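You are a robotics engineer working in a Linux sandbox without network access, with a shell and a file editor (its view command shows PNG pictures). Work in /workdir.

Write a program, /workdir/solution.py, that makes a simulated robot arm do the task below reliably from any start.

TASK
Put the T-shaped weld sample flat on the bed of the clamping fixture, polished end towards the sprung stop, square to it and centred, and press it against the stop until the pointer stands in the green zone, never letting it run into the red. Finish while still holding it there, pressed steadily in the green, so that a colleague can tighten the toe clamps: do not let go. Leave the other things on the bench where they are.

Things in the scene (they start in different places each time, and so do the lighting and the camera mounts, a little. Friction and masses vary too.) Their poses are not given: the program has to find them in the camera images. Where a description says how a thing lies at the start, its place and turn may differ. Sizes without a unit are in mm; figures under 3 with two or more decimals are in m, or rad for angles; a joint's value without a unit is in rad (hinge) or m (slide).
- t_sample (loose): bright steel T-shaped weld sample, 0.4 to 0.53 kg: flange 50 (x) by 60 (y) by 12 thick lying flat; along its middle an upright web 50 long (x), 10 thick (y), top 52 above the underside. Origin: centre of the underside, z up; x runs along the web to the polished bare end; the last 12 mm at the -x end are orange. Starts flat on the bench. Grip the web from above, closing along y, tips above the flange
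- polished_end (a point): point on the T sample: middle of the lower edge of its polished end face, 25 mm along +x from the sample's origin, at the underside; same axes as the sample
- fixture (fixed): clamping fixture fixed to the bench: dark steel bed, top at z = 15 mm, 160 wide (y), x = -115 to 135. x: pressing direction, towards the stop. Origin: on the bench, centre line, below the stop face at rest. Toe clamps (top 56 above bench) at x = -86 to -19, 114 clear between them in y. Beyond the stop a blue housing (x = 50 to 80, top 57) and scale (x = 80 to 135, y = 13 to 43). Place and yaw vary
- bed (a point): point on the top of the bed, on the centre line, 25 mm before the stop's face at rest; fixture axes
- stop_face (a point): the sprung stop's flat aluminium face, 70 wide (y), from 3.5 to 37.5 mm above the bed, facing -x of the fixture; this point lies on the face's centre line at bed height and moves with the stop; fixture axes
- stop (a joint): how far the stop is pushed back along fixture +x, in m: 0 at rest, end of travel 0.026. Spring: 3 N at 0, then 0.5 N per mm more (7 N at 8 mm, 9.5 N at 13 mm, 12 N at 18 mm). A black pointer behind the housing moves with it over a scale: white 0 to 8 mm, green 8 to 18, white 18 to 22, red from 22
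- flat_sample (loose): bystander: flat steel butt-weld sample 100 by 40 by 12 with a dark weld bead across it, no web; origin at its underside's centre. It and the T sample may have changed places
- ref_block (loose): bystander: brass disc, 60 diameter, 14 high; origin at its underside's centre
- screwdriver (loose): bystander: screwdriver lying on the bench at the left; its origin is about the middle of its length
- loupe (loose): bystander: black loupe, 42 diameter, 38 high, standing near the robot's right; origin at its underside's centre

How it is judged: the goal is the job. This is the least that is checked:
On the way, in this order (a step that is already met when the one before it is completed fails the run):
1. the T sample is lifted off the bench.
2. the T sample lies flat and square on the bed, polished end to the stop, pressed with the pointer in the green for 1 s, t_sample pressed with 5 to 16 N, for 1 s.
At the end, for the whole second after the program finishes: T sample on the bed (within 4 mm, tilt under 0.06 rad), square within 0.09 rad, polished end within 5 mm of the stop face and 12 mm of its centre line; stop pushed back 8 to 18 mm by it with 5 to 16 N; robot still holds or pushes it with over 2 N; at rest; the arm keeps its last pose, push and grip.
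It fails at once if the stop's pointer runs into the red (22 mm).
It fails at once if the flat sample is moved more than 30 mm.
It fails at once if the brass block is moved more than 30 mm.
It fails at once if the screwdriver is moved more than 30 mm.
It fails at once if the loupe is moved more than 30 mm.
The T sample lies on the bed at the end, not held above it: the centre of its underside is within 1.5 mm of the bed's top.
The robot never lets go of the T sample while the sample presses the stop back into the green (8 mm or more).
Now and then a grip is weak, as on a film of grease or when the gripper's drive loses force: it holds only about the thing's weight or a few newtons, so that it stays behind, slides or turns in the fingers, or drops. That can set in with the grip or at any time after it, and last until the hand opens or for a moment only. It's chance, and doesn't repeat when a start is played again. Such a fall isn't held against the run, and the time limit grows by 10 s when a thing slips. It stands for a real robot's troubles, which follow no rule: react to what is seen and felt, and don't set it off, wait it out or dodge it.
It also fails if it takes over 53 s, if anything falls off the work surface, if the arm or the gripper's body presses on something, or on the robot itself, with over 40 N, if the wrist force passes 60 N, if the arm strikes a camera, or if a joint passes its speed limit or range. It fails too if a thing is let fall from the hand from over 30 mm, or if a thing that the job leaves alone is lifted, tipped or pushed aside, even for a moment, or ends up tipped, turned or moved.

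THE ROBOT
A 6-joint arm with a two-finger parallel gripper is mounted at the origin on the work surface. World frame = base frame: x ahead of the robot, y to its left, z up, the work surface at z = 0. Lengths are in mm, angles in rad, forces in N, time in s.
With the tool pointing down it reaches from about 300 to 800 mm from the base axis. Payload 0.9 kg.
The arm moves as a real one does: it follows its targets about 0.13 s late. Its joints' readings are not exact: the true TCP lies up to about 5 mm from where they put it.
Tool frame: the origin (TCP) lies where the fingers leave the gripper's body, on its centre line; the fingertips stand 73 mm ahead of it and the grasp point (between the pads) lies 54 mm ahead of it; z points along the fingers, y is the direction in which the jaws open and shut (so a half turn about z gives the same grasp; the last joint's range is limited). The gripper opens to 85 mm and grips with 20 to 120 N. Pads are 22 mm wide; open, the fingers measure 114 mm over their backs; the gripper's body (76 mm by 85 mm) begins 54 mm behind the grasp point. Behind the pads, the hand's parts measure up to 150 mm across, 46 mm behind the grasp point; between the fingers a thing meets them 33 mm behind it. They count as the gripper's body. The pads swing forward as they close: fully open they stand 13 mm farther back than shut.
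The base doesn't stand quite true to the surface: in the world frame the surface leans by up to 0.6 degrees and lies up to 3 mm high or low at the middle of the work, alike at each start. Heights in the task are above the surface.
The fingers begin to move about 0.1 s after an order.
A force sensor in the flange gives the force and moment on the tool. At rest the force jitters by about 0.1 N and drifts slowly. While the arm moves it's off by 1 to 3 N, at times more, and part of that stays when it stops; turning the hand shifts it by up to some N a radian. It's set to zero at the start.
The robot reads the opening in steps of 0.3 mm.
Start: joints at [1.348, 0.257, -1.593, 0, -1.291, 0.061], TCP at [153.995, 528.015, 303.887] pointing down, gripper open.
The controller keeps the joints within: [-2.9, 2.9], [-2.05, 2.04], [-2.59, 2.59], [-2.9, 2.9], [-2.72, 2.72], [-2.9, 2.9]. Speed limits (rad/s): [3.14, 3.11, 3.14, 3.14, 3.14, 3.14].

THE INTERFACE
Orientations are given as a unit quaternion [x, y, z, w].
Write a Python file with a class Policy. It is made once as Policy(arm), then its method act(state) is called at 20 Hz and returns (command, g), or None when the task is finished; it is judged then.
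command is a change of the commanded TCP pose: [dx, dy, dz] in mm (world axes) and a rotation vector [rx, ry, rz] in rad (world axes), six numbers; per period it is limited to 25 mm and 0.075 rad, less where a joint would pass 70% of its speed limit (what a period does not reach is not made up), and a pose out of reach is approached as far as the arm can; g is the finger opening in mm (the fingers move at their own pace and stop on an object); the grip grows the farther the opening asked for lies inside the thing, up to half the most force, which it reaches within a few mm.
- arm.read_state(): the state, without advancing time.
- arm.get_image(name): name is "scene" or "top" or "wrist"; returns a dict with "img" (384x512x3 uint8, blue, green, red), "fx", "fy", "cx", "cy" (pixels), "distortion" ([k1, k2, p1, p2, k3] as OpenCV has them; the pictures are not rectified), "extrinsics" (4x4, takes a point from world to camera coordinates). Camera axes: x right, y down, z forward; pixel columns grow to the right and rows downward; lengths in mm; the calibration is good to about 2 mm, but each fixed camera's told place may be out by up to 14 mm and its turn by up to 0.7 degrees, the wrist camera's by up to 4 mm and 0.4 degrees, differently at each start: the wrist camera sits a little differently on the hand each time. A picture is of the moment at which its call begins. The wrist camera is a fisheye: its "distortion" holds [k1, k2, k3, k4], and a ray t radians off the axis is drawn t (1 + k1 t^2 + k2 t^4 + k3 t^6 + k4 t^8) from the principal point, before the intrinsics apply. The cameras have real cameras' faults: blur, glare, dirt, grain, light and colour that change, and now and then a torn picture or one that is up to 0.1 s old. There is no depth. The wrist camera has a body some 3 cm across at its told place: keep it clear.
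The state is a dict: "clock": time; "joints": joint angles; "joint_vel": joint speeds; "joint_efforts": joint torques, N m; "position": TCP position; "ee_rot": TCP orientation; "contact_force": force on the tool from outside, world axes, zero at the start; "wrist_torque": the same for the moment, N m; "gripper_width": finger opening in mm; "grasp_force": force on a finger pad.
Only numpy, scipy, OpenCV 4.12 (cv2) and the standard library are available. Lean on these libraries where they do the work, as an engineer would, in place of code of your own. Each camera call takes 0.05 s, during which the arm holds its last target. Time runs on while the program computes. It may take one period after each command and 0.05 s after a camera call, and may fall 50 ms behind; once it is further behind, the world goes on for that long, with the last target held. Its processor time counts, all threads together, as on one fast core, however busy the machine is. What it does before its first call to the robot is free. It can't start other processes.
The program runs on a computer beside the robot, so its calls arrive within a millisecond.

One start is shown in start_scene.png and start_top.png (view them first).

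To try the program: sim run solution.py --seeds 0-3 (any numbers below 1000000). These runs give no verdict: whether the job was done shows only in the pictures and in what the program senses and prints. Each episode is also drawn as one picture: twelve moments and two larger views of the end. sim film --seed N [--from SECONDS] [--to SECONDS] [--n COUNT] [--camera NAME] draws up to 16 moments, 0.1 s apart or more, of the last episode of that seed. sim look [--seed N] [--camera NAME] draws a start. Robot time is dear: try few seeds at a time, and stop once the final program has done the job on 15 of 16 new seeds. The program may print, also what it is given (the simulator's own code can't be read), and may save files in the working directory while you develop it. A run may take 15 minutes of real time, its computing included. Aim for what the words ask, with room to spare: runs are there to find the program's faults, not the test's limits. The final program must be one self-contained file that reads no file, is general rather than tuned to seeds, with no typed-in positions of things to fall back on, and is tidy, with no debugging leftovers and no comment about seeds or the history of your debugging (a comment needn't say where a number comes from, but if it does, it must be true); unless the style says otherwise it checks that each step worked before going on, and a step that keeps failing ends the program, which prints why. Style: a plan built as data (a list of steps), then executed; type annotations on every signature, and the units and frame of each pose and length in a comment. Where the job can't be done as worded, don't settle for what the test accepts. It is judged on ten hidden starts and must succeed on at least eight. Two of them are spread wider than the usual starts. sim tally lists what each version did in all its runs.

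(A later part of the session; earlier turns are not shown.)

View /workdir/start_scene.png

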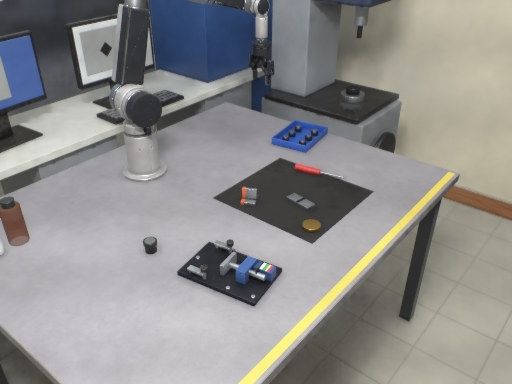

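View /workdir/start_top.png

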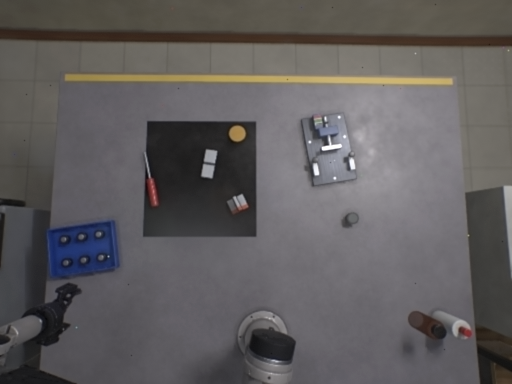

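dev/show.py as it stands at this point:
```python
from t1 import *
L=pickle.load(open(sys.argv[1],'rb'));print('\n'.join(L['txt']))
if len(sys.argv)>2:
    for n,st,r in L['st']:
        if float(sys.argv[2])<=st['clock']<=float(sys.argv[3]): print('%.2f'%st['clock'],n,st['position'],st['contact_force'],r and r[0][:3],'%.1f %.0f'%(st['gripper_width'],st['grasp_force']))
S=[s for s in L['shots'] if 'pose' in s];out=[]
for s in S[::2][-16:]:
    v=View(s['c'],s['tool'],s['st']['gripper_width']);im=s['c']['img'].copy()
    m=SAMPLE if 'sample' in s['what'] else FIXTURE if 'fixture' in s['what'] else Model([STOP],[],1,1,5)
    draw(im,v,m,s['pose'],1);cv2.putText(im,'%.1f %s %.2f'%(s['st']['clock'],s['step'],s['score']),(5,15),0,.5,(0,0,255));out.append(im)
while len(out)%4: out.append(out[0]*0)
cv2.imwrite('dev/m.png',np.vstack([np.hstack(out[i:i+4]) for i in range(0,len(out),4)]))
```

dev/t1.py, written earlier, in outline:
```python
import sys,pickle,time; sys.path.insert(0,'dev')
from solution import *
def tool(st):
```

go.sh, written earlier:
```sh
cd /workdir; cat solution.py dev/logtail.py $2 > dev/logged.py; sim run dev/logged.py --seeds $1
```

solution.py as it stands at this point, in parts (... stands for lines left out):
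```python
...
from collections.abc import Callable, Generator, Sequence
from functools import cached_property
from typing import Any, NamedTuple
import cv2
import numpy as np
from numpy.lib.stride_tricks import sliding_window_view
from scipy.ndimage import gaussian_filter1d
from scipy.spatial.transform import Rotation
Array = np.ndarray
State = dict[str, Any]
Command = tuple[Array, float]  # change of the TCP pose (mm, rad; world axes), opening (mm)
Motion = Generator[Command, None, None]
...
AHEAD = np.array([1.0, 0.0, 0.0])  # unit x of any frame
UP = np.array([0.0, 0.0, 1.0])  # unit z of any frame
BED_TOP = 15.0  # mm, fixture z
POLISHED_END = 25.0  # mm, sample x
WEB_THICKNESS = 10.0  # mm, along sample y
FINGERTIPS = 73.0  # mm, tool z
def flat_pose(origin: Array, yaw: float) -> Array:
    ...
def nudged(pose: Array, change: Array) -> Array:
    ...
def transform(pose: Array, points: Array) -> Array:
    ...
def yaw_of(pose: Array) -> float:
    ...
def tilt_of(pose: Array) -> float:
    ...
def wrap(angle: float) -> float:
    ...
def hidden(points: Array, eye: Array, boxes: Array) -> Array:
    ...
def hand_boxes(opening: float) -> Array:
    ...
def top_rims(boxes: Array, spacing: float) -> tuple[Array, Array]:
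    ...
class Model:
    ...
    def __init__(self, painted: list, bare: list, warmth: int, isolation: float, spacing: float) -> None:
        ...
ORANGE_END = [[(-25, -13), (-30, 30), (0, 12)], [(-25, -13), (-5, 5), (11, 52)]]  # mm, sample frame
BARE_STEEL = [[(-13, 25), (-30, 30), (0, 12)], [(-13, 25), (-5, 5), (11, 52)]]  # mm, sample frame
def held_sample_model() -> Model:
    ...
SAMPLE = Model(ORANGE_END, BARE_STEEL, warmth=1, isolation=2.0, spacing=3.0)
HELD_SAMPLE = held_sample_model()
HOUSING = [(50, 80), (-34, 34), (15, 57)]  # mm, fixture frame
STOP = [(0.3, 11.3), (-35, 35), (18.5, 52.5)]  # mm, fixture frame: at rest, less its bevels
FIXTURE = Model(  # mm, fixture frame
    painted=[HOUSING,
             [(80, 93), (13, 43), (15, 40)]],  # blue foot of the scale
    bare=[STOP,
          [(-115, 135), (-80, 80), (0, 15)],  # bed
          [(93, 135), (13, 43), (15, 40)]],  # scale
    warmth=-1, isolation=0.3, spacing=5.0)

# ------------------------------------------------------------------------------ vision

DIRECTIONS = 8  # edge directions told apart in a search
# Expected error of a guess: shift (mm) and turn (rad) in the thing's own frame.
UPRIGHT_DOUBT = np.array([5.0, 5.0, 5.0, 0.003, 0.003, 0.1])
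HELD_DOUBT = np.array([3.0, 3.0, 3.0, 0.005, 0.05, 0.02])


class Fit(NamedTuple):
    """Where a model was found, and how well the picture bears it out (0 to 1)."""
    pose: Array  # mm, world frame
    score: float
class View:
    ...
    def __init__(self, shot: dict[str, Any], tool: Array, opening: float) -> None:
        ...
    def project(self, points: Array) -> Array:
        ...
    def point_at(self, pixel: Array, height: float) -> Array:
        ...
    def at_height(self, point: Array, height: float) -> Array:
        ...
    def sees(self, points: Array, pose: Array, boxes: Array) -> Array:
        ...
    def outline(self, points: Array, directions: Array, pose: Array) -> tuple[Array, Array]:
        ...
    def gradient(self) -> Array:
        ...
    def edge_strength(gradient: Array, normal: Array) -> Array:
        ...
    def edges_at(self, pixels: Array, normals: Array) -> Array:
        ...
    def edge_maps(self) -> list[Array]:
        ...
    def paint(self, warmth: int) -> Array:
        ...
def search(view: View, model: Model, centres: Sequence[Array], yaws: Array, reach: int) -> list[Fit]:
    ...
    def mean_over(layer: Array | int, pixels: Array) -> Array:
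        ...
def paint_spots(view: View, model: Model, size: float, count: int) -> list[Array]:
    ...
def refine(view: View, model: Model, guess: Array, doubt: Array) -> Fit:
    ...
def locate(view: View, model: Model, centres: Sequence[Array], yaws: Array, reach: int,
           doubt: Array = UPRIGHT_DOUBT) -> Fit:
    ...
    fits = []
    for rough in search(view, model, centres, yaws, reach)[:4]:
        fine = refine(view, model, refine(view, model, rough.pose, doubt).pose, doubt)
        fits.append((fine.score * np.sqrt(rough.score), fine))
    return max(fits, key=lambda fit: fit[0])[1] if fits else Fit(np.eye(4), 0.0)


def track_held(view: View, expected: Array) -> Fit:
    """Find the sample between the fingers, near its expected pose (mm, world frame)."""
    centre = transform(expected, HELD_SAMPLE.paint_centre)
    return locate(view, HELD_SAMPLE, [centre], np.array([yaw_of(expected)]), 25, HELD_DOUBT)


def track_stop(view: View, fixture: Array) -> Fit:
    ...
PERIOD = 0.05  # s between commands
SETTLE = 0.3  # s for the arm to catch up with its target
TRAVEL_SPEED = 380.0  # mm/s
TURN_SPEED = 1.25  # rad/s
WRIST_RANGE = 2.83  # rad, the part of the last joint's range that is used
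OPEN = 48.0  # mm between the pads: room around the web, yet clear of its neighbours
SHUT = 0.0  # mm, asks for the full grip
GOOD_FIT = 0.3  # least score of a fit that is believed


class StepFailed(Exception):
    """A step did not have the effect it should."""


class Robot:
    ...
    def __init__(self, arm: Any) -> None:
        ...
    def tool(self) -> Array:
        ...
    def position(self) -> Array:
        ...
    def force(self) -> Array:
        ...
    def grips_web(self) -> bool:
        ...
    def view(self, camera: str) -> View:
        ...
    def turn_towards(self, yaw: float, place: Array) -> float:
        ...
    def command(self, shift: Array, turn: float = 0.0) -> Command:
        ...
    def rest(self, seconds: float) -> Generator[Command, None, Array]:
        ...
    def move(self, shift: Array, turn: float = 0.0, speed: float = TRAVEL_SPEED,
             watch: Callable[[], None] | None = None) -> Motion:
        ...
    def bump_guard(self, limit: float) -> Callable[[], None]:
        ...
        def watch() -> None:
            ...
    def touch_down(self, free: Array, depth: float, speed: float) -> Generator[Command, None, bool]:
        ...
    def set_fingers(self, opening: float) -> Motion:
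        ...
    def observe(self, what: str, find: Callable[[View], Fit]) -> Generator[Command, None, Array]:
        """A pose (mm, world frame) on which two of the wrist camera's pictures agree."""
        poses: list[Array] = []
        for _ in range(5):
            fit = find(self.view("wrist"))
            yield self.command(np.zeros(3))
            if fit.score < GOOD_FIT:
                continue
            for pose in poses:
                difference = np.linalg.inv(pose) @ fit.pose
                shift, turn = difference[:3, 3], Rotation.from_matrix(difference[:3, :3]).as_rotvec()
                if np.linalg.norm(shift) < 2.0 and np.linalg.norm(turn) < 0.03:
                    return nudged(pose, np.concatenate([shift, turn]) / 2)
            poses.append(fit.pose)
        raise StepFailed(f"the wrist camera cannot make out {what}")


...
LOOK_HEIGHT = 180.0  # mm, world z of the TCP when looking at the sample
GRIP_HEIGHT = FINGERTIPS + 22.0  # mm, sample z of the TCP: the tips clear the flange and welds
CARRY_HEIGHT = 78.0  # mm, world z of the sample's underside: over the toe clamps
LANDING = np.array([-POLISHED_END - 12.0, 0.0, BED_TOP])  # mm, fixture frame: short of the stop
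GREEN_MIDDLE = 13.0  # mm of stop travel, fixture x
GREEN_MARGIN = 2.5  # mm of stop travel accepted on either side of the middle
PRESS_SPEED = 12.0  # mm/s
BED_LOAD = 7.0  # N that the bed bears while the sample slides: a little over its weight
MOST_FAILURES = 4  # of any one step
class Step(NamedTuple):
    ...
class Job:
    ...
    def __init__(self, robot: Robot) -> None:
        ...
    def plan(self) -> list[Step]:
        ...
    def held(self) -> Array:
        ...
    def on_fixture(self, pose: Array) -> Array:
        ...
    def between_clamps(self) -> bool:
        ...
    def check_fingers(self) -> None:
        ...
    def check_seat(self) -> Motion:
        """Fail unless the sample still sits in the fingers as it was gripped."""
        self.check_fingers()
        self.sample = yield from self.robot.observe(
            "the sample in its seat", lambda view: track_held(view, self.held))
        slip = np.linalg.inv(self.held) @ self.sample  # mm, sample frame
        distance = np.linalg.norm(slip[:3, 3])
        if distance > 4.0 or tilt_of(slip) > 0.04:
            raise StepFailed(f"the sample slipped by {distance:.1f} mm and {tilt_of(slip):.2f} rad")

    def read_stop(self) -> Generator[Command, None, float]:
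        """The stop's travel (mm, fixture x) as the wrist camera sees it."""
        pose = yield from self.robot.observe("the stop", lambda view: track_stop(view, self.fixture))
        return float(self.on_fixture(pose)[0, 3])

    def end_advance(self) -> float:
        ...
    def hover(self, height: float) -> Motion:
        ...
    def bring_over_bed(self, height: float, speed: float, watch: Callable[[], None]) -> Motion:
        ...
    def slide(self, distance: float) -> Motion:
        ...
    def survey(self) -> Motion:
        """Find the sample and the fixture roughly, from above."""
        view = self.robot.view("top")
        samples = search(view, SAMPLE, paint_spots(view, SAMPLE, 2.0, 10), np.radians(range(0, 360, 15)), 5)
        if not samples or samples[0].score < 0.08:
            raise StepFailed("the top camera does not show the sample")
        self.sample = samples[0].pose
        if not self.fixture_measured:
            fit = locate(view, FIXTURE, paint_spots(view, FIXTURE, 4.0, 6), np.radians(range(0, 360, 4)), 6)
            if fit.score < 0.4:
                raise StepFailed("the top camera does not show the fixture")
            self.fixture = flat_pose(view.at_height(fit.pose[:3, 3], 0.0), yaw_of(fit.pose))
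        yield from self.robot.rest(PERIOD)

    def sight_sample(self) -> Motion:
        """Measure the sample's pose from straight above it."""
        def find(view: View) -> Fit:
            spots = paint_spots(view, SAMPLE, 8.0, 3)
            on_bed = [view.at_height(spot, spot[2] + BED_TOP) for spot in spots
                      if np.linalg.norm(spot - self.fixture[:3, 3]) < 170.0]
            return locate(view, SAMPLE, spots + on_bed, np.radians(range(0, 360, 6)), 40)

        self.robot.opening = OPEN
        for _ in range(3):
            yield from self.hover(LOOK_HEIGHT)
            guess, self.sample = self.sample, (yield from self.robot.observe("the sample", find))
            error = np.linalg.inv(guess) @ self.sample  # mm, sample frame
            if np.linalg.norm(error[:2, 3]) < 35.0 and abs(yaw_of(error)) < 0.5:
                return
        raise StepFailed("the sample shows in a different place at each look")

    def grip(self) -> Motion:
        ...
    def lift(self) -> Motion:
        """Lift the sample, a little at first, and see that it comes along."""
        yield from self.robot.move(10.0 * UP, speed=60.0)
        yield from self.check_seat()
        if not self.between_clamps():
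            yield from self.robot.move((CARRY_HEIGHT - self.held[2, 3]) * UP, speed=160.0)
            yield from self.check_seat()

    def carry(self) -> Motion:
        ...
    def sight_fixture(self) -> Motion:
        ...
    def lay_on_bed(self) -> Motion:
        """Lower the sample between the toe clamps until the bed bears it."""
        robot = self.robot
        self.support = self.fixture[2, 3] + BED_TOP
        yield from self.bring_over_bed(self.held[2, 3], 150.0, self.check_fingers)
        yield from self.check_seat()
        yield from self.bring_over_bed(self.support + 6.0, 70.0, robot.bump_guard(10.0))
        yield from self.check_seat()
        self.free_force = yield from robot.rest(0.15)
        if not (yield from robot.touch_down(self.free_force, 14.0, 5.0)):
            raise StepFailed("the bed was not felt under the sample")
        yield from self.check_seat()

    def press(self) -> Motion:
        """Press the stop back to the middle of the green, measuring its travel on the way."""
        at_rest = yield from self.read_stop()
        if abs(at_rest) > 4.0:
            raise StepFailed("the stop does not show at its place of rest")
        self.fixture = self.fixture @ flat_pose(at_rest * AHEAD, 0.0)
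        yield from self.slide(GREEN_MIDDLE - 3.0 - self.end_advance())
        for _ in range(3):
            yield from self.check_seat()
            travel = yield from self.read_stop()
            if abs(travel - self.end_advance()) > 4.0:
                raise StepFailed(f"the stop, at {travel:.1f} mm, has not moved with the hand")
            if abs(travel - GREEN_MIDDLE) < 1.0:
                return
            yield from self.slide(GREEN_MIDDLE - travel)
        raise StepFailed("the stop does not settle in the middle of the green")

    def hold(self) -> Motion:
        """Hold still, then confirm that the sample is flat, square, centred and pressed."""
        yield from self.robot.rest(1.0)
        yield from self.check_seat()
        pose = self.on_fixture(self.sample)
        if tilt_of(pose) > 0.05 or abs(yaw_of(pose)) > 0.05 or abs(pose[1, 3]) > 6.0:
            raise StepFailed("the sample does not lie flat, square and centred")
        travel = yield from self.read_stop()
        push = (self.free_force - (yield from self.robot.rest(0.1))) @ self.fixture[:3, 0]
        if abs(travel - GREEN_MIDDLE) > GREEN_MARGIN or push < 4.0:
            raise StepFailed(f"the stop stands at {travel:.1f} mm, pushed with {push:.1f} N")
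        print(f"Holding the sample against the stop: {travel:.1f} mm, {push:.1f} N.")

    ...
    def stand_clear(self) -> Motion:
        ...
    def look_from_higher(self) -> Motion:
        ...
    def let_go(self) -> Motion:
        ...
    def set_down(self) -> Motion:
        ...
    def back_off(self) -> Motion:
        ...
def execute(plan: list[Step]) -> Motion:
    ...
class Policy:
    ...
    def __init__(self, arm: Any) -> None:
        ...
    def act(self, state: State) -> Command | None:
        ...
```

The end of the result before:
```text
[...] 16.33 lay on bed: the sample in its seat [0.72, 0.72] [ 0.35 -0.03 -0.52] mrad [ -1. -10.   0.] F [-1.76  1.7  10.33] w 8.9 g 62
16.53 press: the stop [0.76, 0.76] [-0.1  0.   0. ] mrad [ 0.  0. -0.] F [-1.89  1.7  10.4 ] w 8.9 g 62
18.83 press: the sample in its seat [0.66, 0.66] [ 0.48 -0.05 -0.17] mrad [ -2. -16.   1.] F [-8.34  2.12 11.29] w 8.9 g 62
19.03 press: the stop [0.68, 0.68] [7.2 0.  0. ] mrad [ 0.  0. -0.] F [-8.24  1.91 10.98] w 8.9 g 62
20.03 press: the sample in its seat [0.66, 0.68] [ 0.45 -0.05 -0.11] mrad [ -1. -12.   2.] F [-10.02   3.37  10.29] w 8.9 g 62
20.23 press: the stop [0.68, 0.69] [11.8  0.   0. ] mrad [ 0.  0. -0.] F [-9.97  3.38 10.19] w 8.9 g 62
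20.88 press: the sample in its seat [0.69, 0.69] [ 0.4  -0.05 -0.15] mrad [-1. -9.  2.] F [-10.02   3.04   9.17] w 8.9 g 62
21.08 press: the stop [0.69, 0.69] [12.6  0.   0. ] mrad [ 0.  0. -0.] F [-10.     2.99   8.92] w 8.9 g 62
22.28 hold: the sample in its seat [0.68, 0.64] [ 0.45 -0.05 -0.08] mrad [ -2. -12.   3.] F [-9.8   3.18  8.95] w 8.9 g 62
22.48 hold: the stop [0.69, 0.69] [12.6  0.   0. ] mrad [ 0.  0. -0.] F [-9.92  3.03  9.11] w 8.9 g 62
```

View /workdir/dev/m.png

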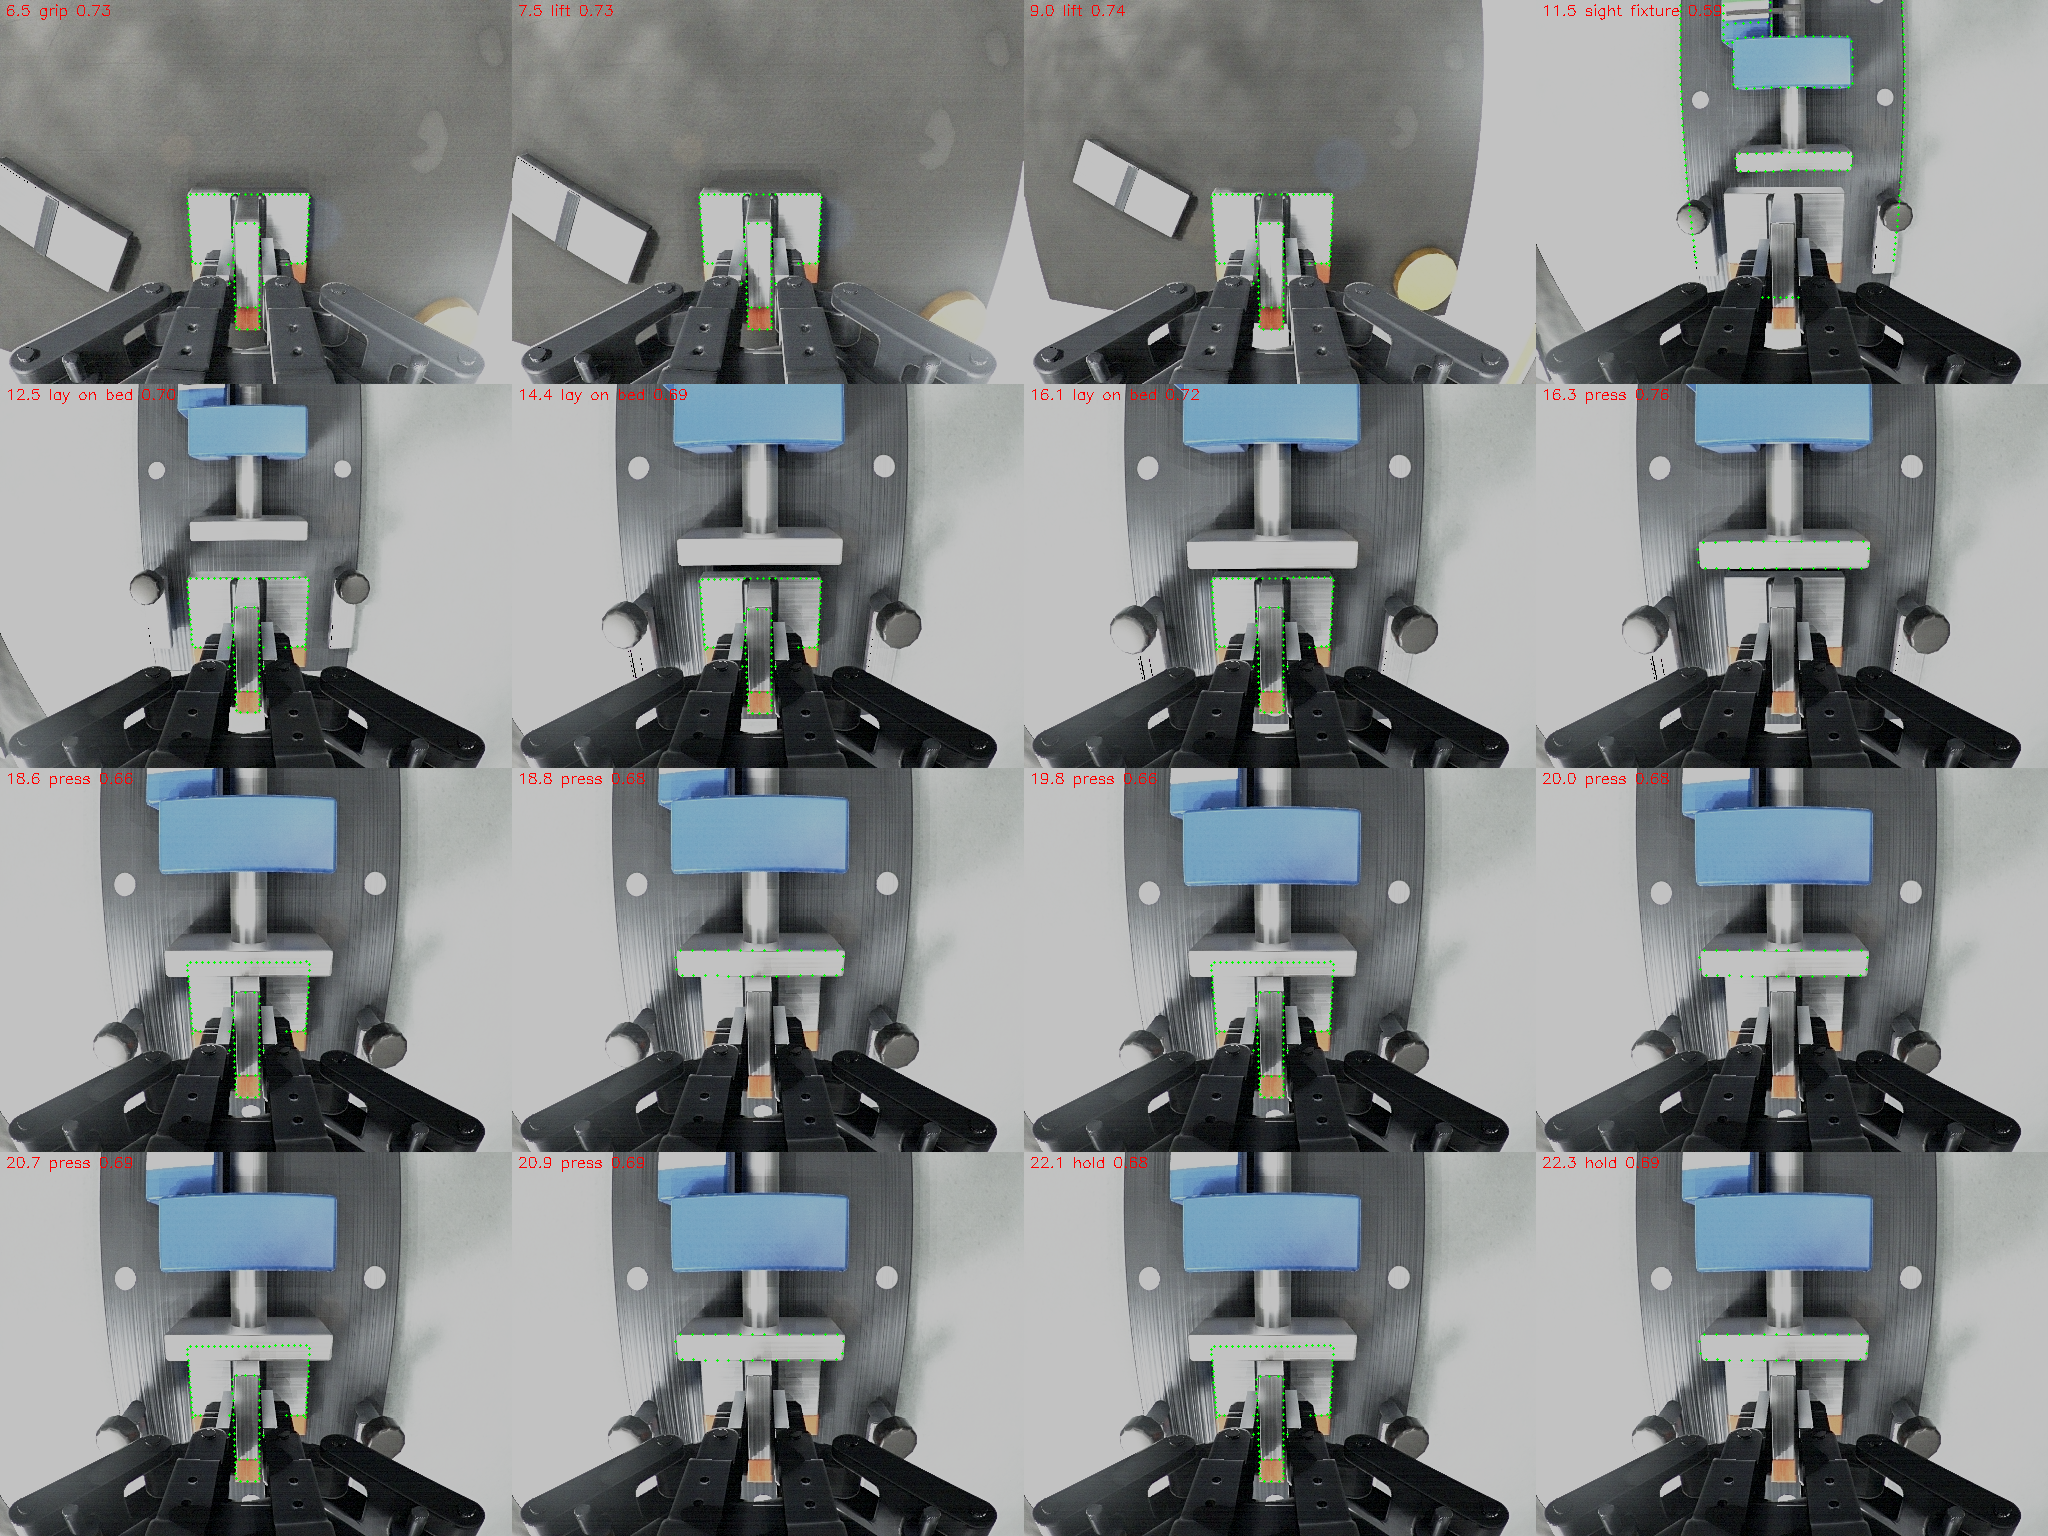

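```bash
cd /workdir; python3 - <<'E'
s=open('solution.py').read()
def rep(a,b):
    global s
    assert s.count(a)==1,(s.count(a),a); s=s.replace(a,b)
rep("tilt_of(slip) > 0.04","tilt_of(slip) > 0.07")
rep("GREEN_MIDDLE - 3.0 - self","GREEN_MIDDLE - self")
rep("self.end_advance()) > 4.0","self.end_advance()) > 5.0")
rep('''        pose = self.on_fixture(self.sample)
        if tilt_of(pose) > 0.05 or abs(yaw_of(pose)) > 0.05 or abs(pose[1, 3]) > 6.0:
            raise StepFailed("the sample does not lie flat, square and centred")
''','')
rep('''rest(1.0)
        yield from self.check_seat()''','''rest(1.0)
        yield from self.check_lie()''')
rep('''under the sample")
        yield from self.check_seat()''','''under the sample")
        yield from self.check_lie()''')
rep('''    def read_stop''','''    def check_lie(self) -> Motion:
        """Fail unless the gripped sample rests on the bed, flat, square and centred."""
        yield from self.check_seat()
        pose = self.on_fixture(self.sample)  # mm, fixture frame
        if tilt_of(pose) > 0.045 or abs(yaw_of(pose)) > 0.05 or abs(pose[1, 3]) > 6.0:
            raise StepFailed("the sample does not lie flat, square and centred")
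        if self.robot.force[2] - self.free_force[2] < 2.0:
            raise StepFailed("the bed does not bear the sample")

    def read_stop''')
open('solution.py','w').write(s)
E
bash dev/go.sh 5,8,10,15 || for s in 5 8 10 15; do bash dev/go.sh $s; done
```

View /workdir/pics/film_5_3.png

```text
seed 5: ran (23.19 s, 1.39 s of it while the program computed)
  peaks (forces smoothed over 0.04 s; joint_speed as a share of its limit): {'wrist_N': 14.1, 'joint_speed': 0.42}
  printed:
    dev/logs/73390.pkl
    Holding the sample against the stop: 12.3 mm, 10.3 N.
    end [-13.15  -0.14  15.62] [-3. -5. -5.] Fz 9.6
seed 8: stopped at 53.00 s: out of time (53.0 s, 7.88 s of it while the program computed)
  peaks (forces smoothed over 0.04 s; joint_speed as a share of its limit): {'wrist_N': 11.26, 'joint_speed': 0.56}
  printed:
    dev/logs/63554.pkl
    Step 'sight sample' failed: the sample shows in a different place at each look.
       obs fail the sample [0.36, 0.38, 0.29, 0.34, 0.31]
    Step 'sight sample' failed: the wrist camera cannot make out the sample.
    Step 'sight sample' failed: the sample shows in a different place at each look.
seed 10: ran (23.66 s, 1.41 s of it while the program computed)
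  peaks (forces smoothed over 0.04 s; joint_speed as a share of its limit): {'wrist_N': 13.5, 'joint_speed': 0.21}
  printed:
    dev/logs/72719.pkl
    Holding the sample against the stop: 12.2 mm, 10.9 N.
    end [-14.51   0.12  15.3 ] [ 2. -2.  2.] Fz 9.8
seed 15: ran (23.28 s, 1.38 s of it while the program computed)
  peaks (forces smoothed over 0.04 s; joint_speed as a share of its limit): {'wrist_N': 14.75, 'joint_speed': 0.3}
  printed:
    dev/logs/1872.pkl
    Holding the sample against the stop: 12.2 mm, 10.2 N.
    end [-14.7   -0.    14.51] [ 7. -5. -6.] Fz 9.0
seed 5 drawn, picture: /workdir/pics/film_9_5.png
seed 8 drawn, picture: /workdir/pics/film_9_8.png
seed 10 drawn, picture: /workdir/pics/film_9_10.png
seed 15 drawn, picture: /workdir/pics/film_9_15.png
4 run
```

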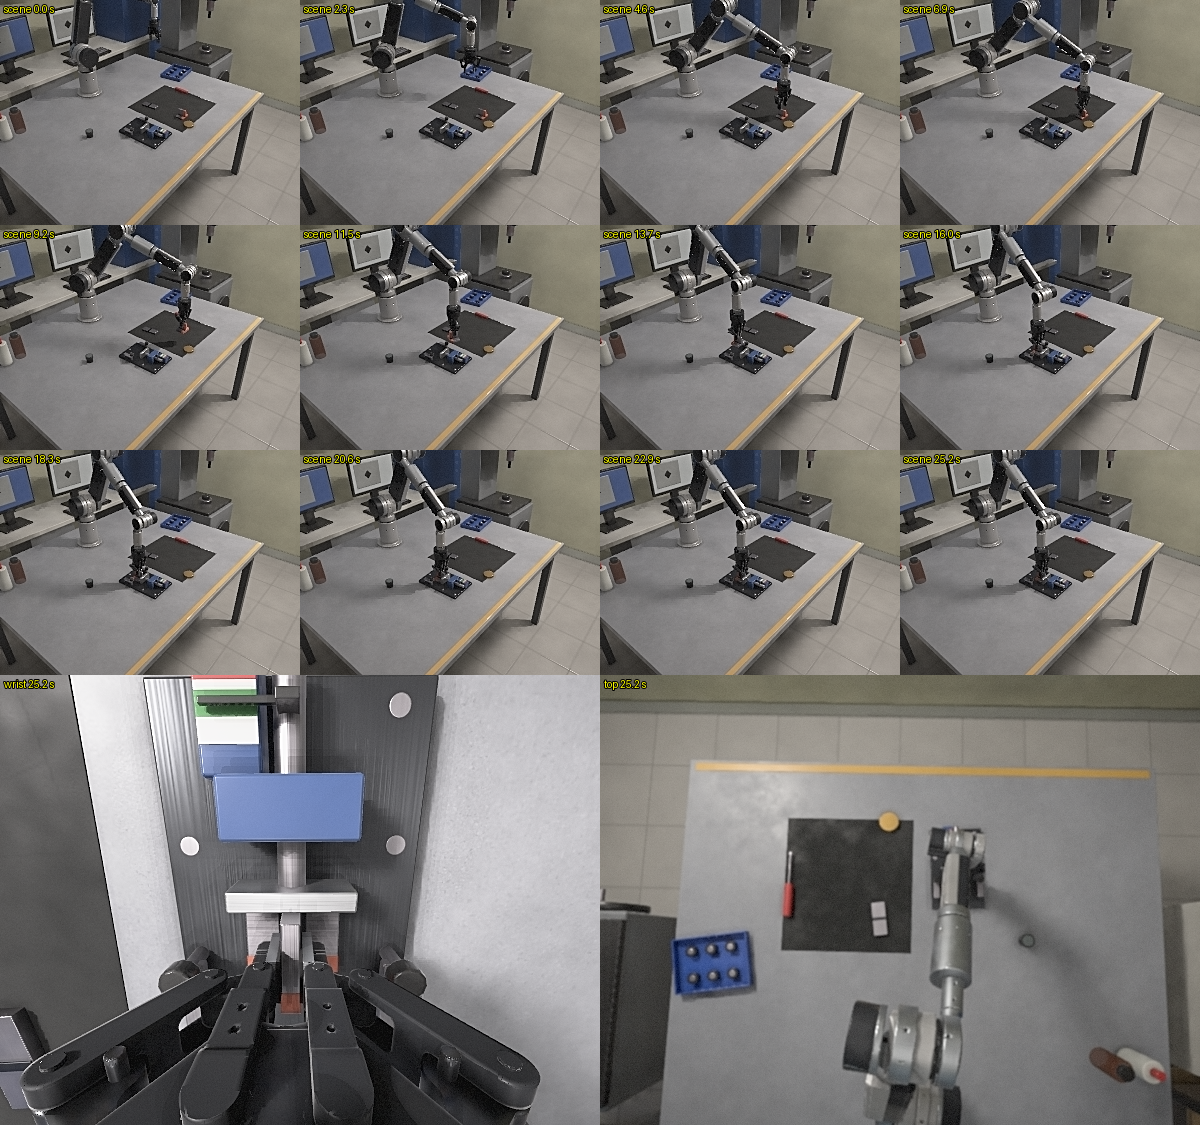

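```bash
cd /workdir; python3 dev/show.py dev/logs/63554.pkl; cat > dev/t7.py <<'E'
from t1 import *
L=pickle.load(open(sys.argv[1],'rb'));out=[]
for s in [s for s in L['shots'] if s.get('what')=='the sample'][:6:2]:
    v=View(s['c'],s['tool'],48);im=s['c']['img'].copy();draw(im,v,SAMPLE,s['pose'],1)
    p=cv2.cvtColor((v.paint(1)*255).astype('uint8'),cv2.COLOR_GRAY2BGR)
    for q in paint_spots(v,SAMPLE,8,3): cv2.circle(p,v.project(q[None])[0].astype(int).tolist(),5,(0,0,255))
    out.append(np.vstack([im,p]))
cv2.imwrite('dev/n.png',np.hstack(out))
E
python3 dev/t7.py dev/logs/63554.pkl
```

View /workdir/dev/n.png

```text
4.17 sight sample: the sample [0.34, 0.29, 0.34] [  43.73 -171.31   -5.52] mrad [  -0.   -0. -244.] F [ 7.06  3.44 -0.16] w 48.0 g 0
5.96 sight sample: the sample [0.4, 0.41] [-111.58   33.32    3.68] mrad [   0.    0. 1591.] F [ 7.43  2.26 -0.06] w 48.0 g 0
11.12 sight sample: the sample [0.72, 0.73] [117.17 -32.86  -0.68] mrad [    1.    -2. -1335.] F [4.14 8.66 0.16] w 48.0 g 0
24.88 sight sample: the sample [0.34, 0.33] [  46.95 -172.71   -6.29] mrad [  -0.   -0. -243.] F [6.99 3.7  0.25] w 48.0 g 0
26.67 sight sample: the sample [0.4, 0.42] [-111.66   34.09    4.45] mrad [   0.    0. 1586.] F [7.49 2.7  0.21] w 48.0 g 0
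31.81 sight sample: the sample [0.72, 0.73] [117.31 -32.69  -0.63] mrad [    1.    -2. -1333.] F [ 3.83  8.43 -0.38] w 48.0 g 0
39.17 sight sample: the sample [0.35, 0.35, 0.39, 0.38] [   8.52 -155.79   13.64] mrad [  -0.   -1. 2910.] F [7.03 3.63 0.28] w 48.0 g 0
43.19 sight sample: the sample [0.76, 0.76] [  39.63 -144.19  -16.19] mrad [    0.    -2. -2902.] F [-0.8   5.18  0.12] w 48.0 g 0
47.13 sight sample: the sample [0.79, 0.79] [0.17 2.98 0.28] mrad [-3.  2.  3.] F [7.54 4.14 0.48] w 48.0 g 0
```

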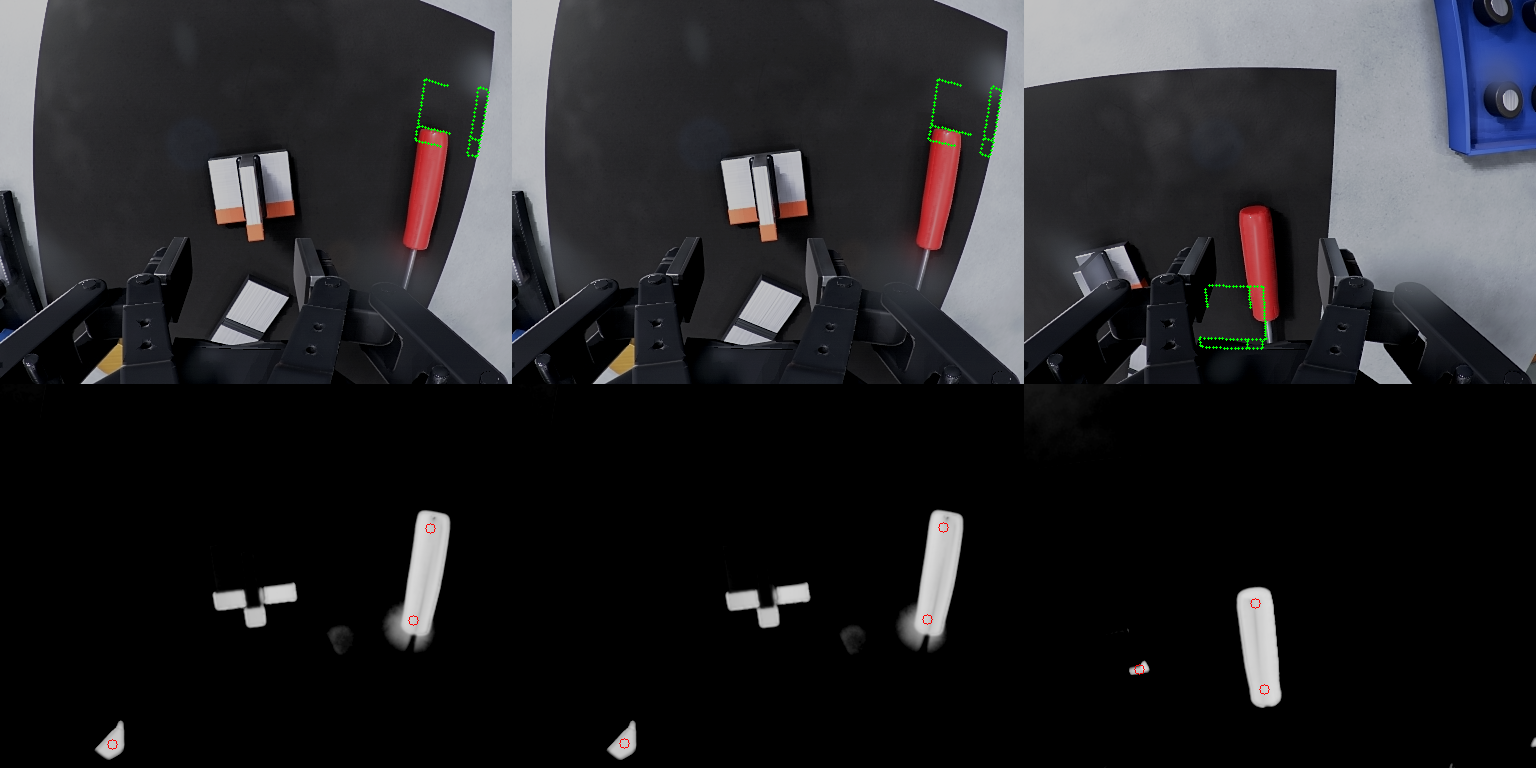

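```bash
cd /workdir; python3 - <<'E'
s=open('solution.py').read()
def rep(a,b):
    global s
    assert s.count(a)==1,(s.count(a),a); s=s.replace(a,b)
a=s.index("        def find(view: View) -> Fit:"); b=s.index("        self.robot.opening = OPEN")
s=s[:a]+s[b:]
rep('''            guess, self.sample = self.sample, (yield from self.robot.observe("the sample", find))
''','''            guess = self.sample
            self.sample = yield from self.robot.observe(
                "the sample", lambda view: find_sample(view, guess, self.fixture))
''')
rep('''def track_held''','''def find_sample(view: View, expected: Array, fixture: Array) -> Fit:
    """Find the loose sample: where expected, or else anywhere in view (poses: mm, world frame)."""
    def best_at(spots: list[Array]) -> Fit:
        height = SAMPLE.paint_centre[2]  # mm above the surface that the sample lies on
        centres = [view.at_height(spot, height) for spot in spots]
        centres += [view.at_height(spot, height + BED_TOP) for spot in spots
                    if np.linalg.norm(spot - fixture[:3, 3]) < 170.0]
        return locate(view, SAMPLE, centres, np.radians(range(0, 360, 6)), 45)

    nearby = best_at([transform(expected, SAMPLE.paint_centre)])
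    if nearby.score >= SURE_FIT:
        return nearby
    elsewhere = best_at(paint_spots(view, SAMPLE, 10.0, 7))
    return elsewhere if elsewhere.score >= SURE_FIT else nearby


def track_held''')
rep("GOOD_FIT = 0.3  # least score of a fit that is believed\n","")
rep("in a search\n","in a search\nGOOD_FIT = 0.4  # least score of a fit where the thing is expected\nSURE_FIT = 0.52  # least score of a fit anywhere else\n")
rep("fit.score < 0.4:","fit.score < GOOD_FIT:")
open('solution.py','w').write(s)
E
cat > dev/inj.py <<'E'

_act2=Policy.act
W={'on':False,'done':False,'t':None,'g':8.0}
def act2(self,st):
    r=_act2(self,st)
    if r is None: return r
    if not W['done'] and CUR['n']==INJ[0] and W['t'] is None: W['t']=st['clock']
    if not W['done'] and W['t'] is not None and st['clock']>=W['t']+INJ[1]:
        if r[1]>20: W['done']=True; print('inj over',st['clock'],W['g'])
        else:
            W['g']=min(W['g']+np.clip(.008*(st['grasp_force']-INJ[2]),-.05,.15),10.5); return r[0],W['g']
    return r
Policy.act=act2
E
(cat dev/inj.py; echo "INJ=('grip',2.2,1.2)") > dev/i1.py; (cat dev/inj.py; echo "INJ=('press',0.0,2.0)") > dev/i2.py;(cat dev/inj.py; echo "INJ=('carry',0.0,0.5)") > dev/i3.py
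bash dev/go.sh 8 dev/i1.py; bash dev/go.sh 12 dev/i2.py; bash dev/go.sh 16 dev/i3.py
```

```text
seed 8: ran (39.09 s, 1.39 s of it while the program computed)
  peaks (forces smoothed over 0.04 s; joint_speed as a share of its limit): {'wrist_N': 13.65, 'joint_speed': 0.56}
  printed:
    dev/logs/63554.pkl
    Step 'lift' failed: the sample slipped by 9.6 mm and 0.01 rad.
    inj over 8.5417 10.093958181551214
    Step 'lift' failed: the web is not between the fingers.
    Holding the sample against the stop: 12.2 mm, 10.9 N.
    end [-14.42  -0.4   15.5 ] [-3.  1. -9.] Fz 9.7
seed 8 drawn, picture: /workdir/pics/film_10_8.png
1 run
seed 12: ran (39.7 s, 1.5 s of it while the program computed)
  peaks (forces smoothed over 0.04 s; joint_speed as a share of its limit): {'wrist_N': 13.38, 'joint_speed': 0.57}
  printed:
    dev/logs/79046.pkl
    Step 'press' failed: the sample slipped by 9.0 mm and 0.04 rad.
    inj over 22.0833 10.018131486750212
    Holding the sample against the stop: 12.2 mm, 10.7 N.
    end [-13.69  -1.48  15.23] [-1. -7. -1.] Fz 9.8
seed 12 drawn, picture: /workdir/pics/film_11_12.png
1 run
seed 16: stopped at 35.57 s: the arm or the gripper's body pressed on something with over 40 N (35.57 s, 5.28 s of it while the program computed)
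  peaks (forces smoothed over 0.04 s; joint_speed as a share of its limit): {'wrist_N': 38.15, 'joint_speed': 0.69}
  printed:
    dev/logs/4367.pkl
       obs fail the sample in its seat [0.34, 0.35, 0.33, 0.3, 0.33]
    Step 'lay on bed' failed: the wrist camera cannot make out the sample in its seat.
    inj over 16.6583 9.619610157599734
    Step 'sight sample' failed: the sample shows in a different place at each look.
seed 16 drawn, picture: /workdir/pics/film_12_16.png
1 run
```

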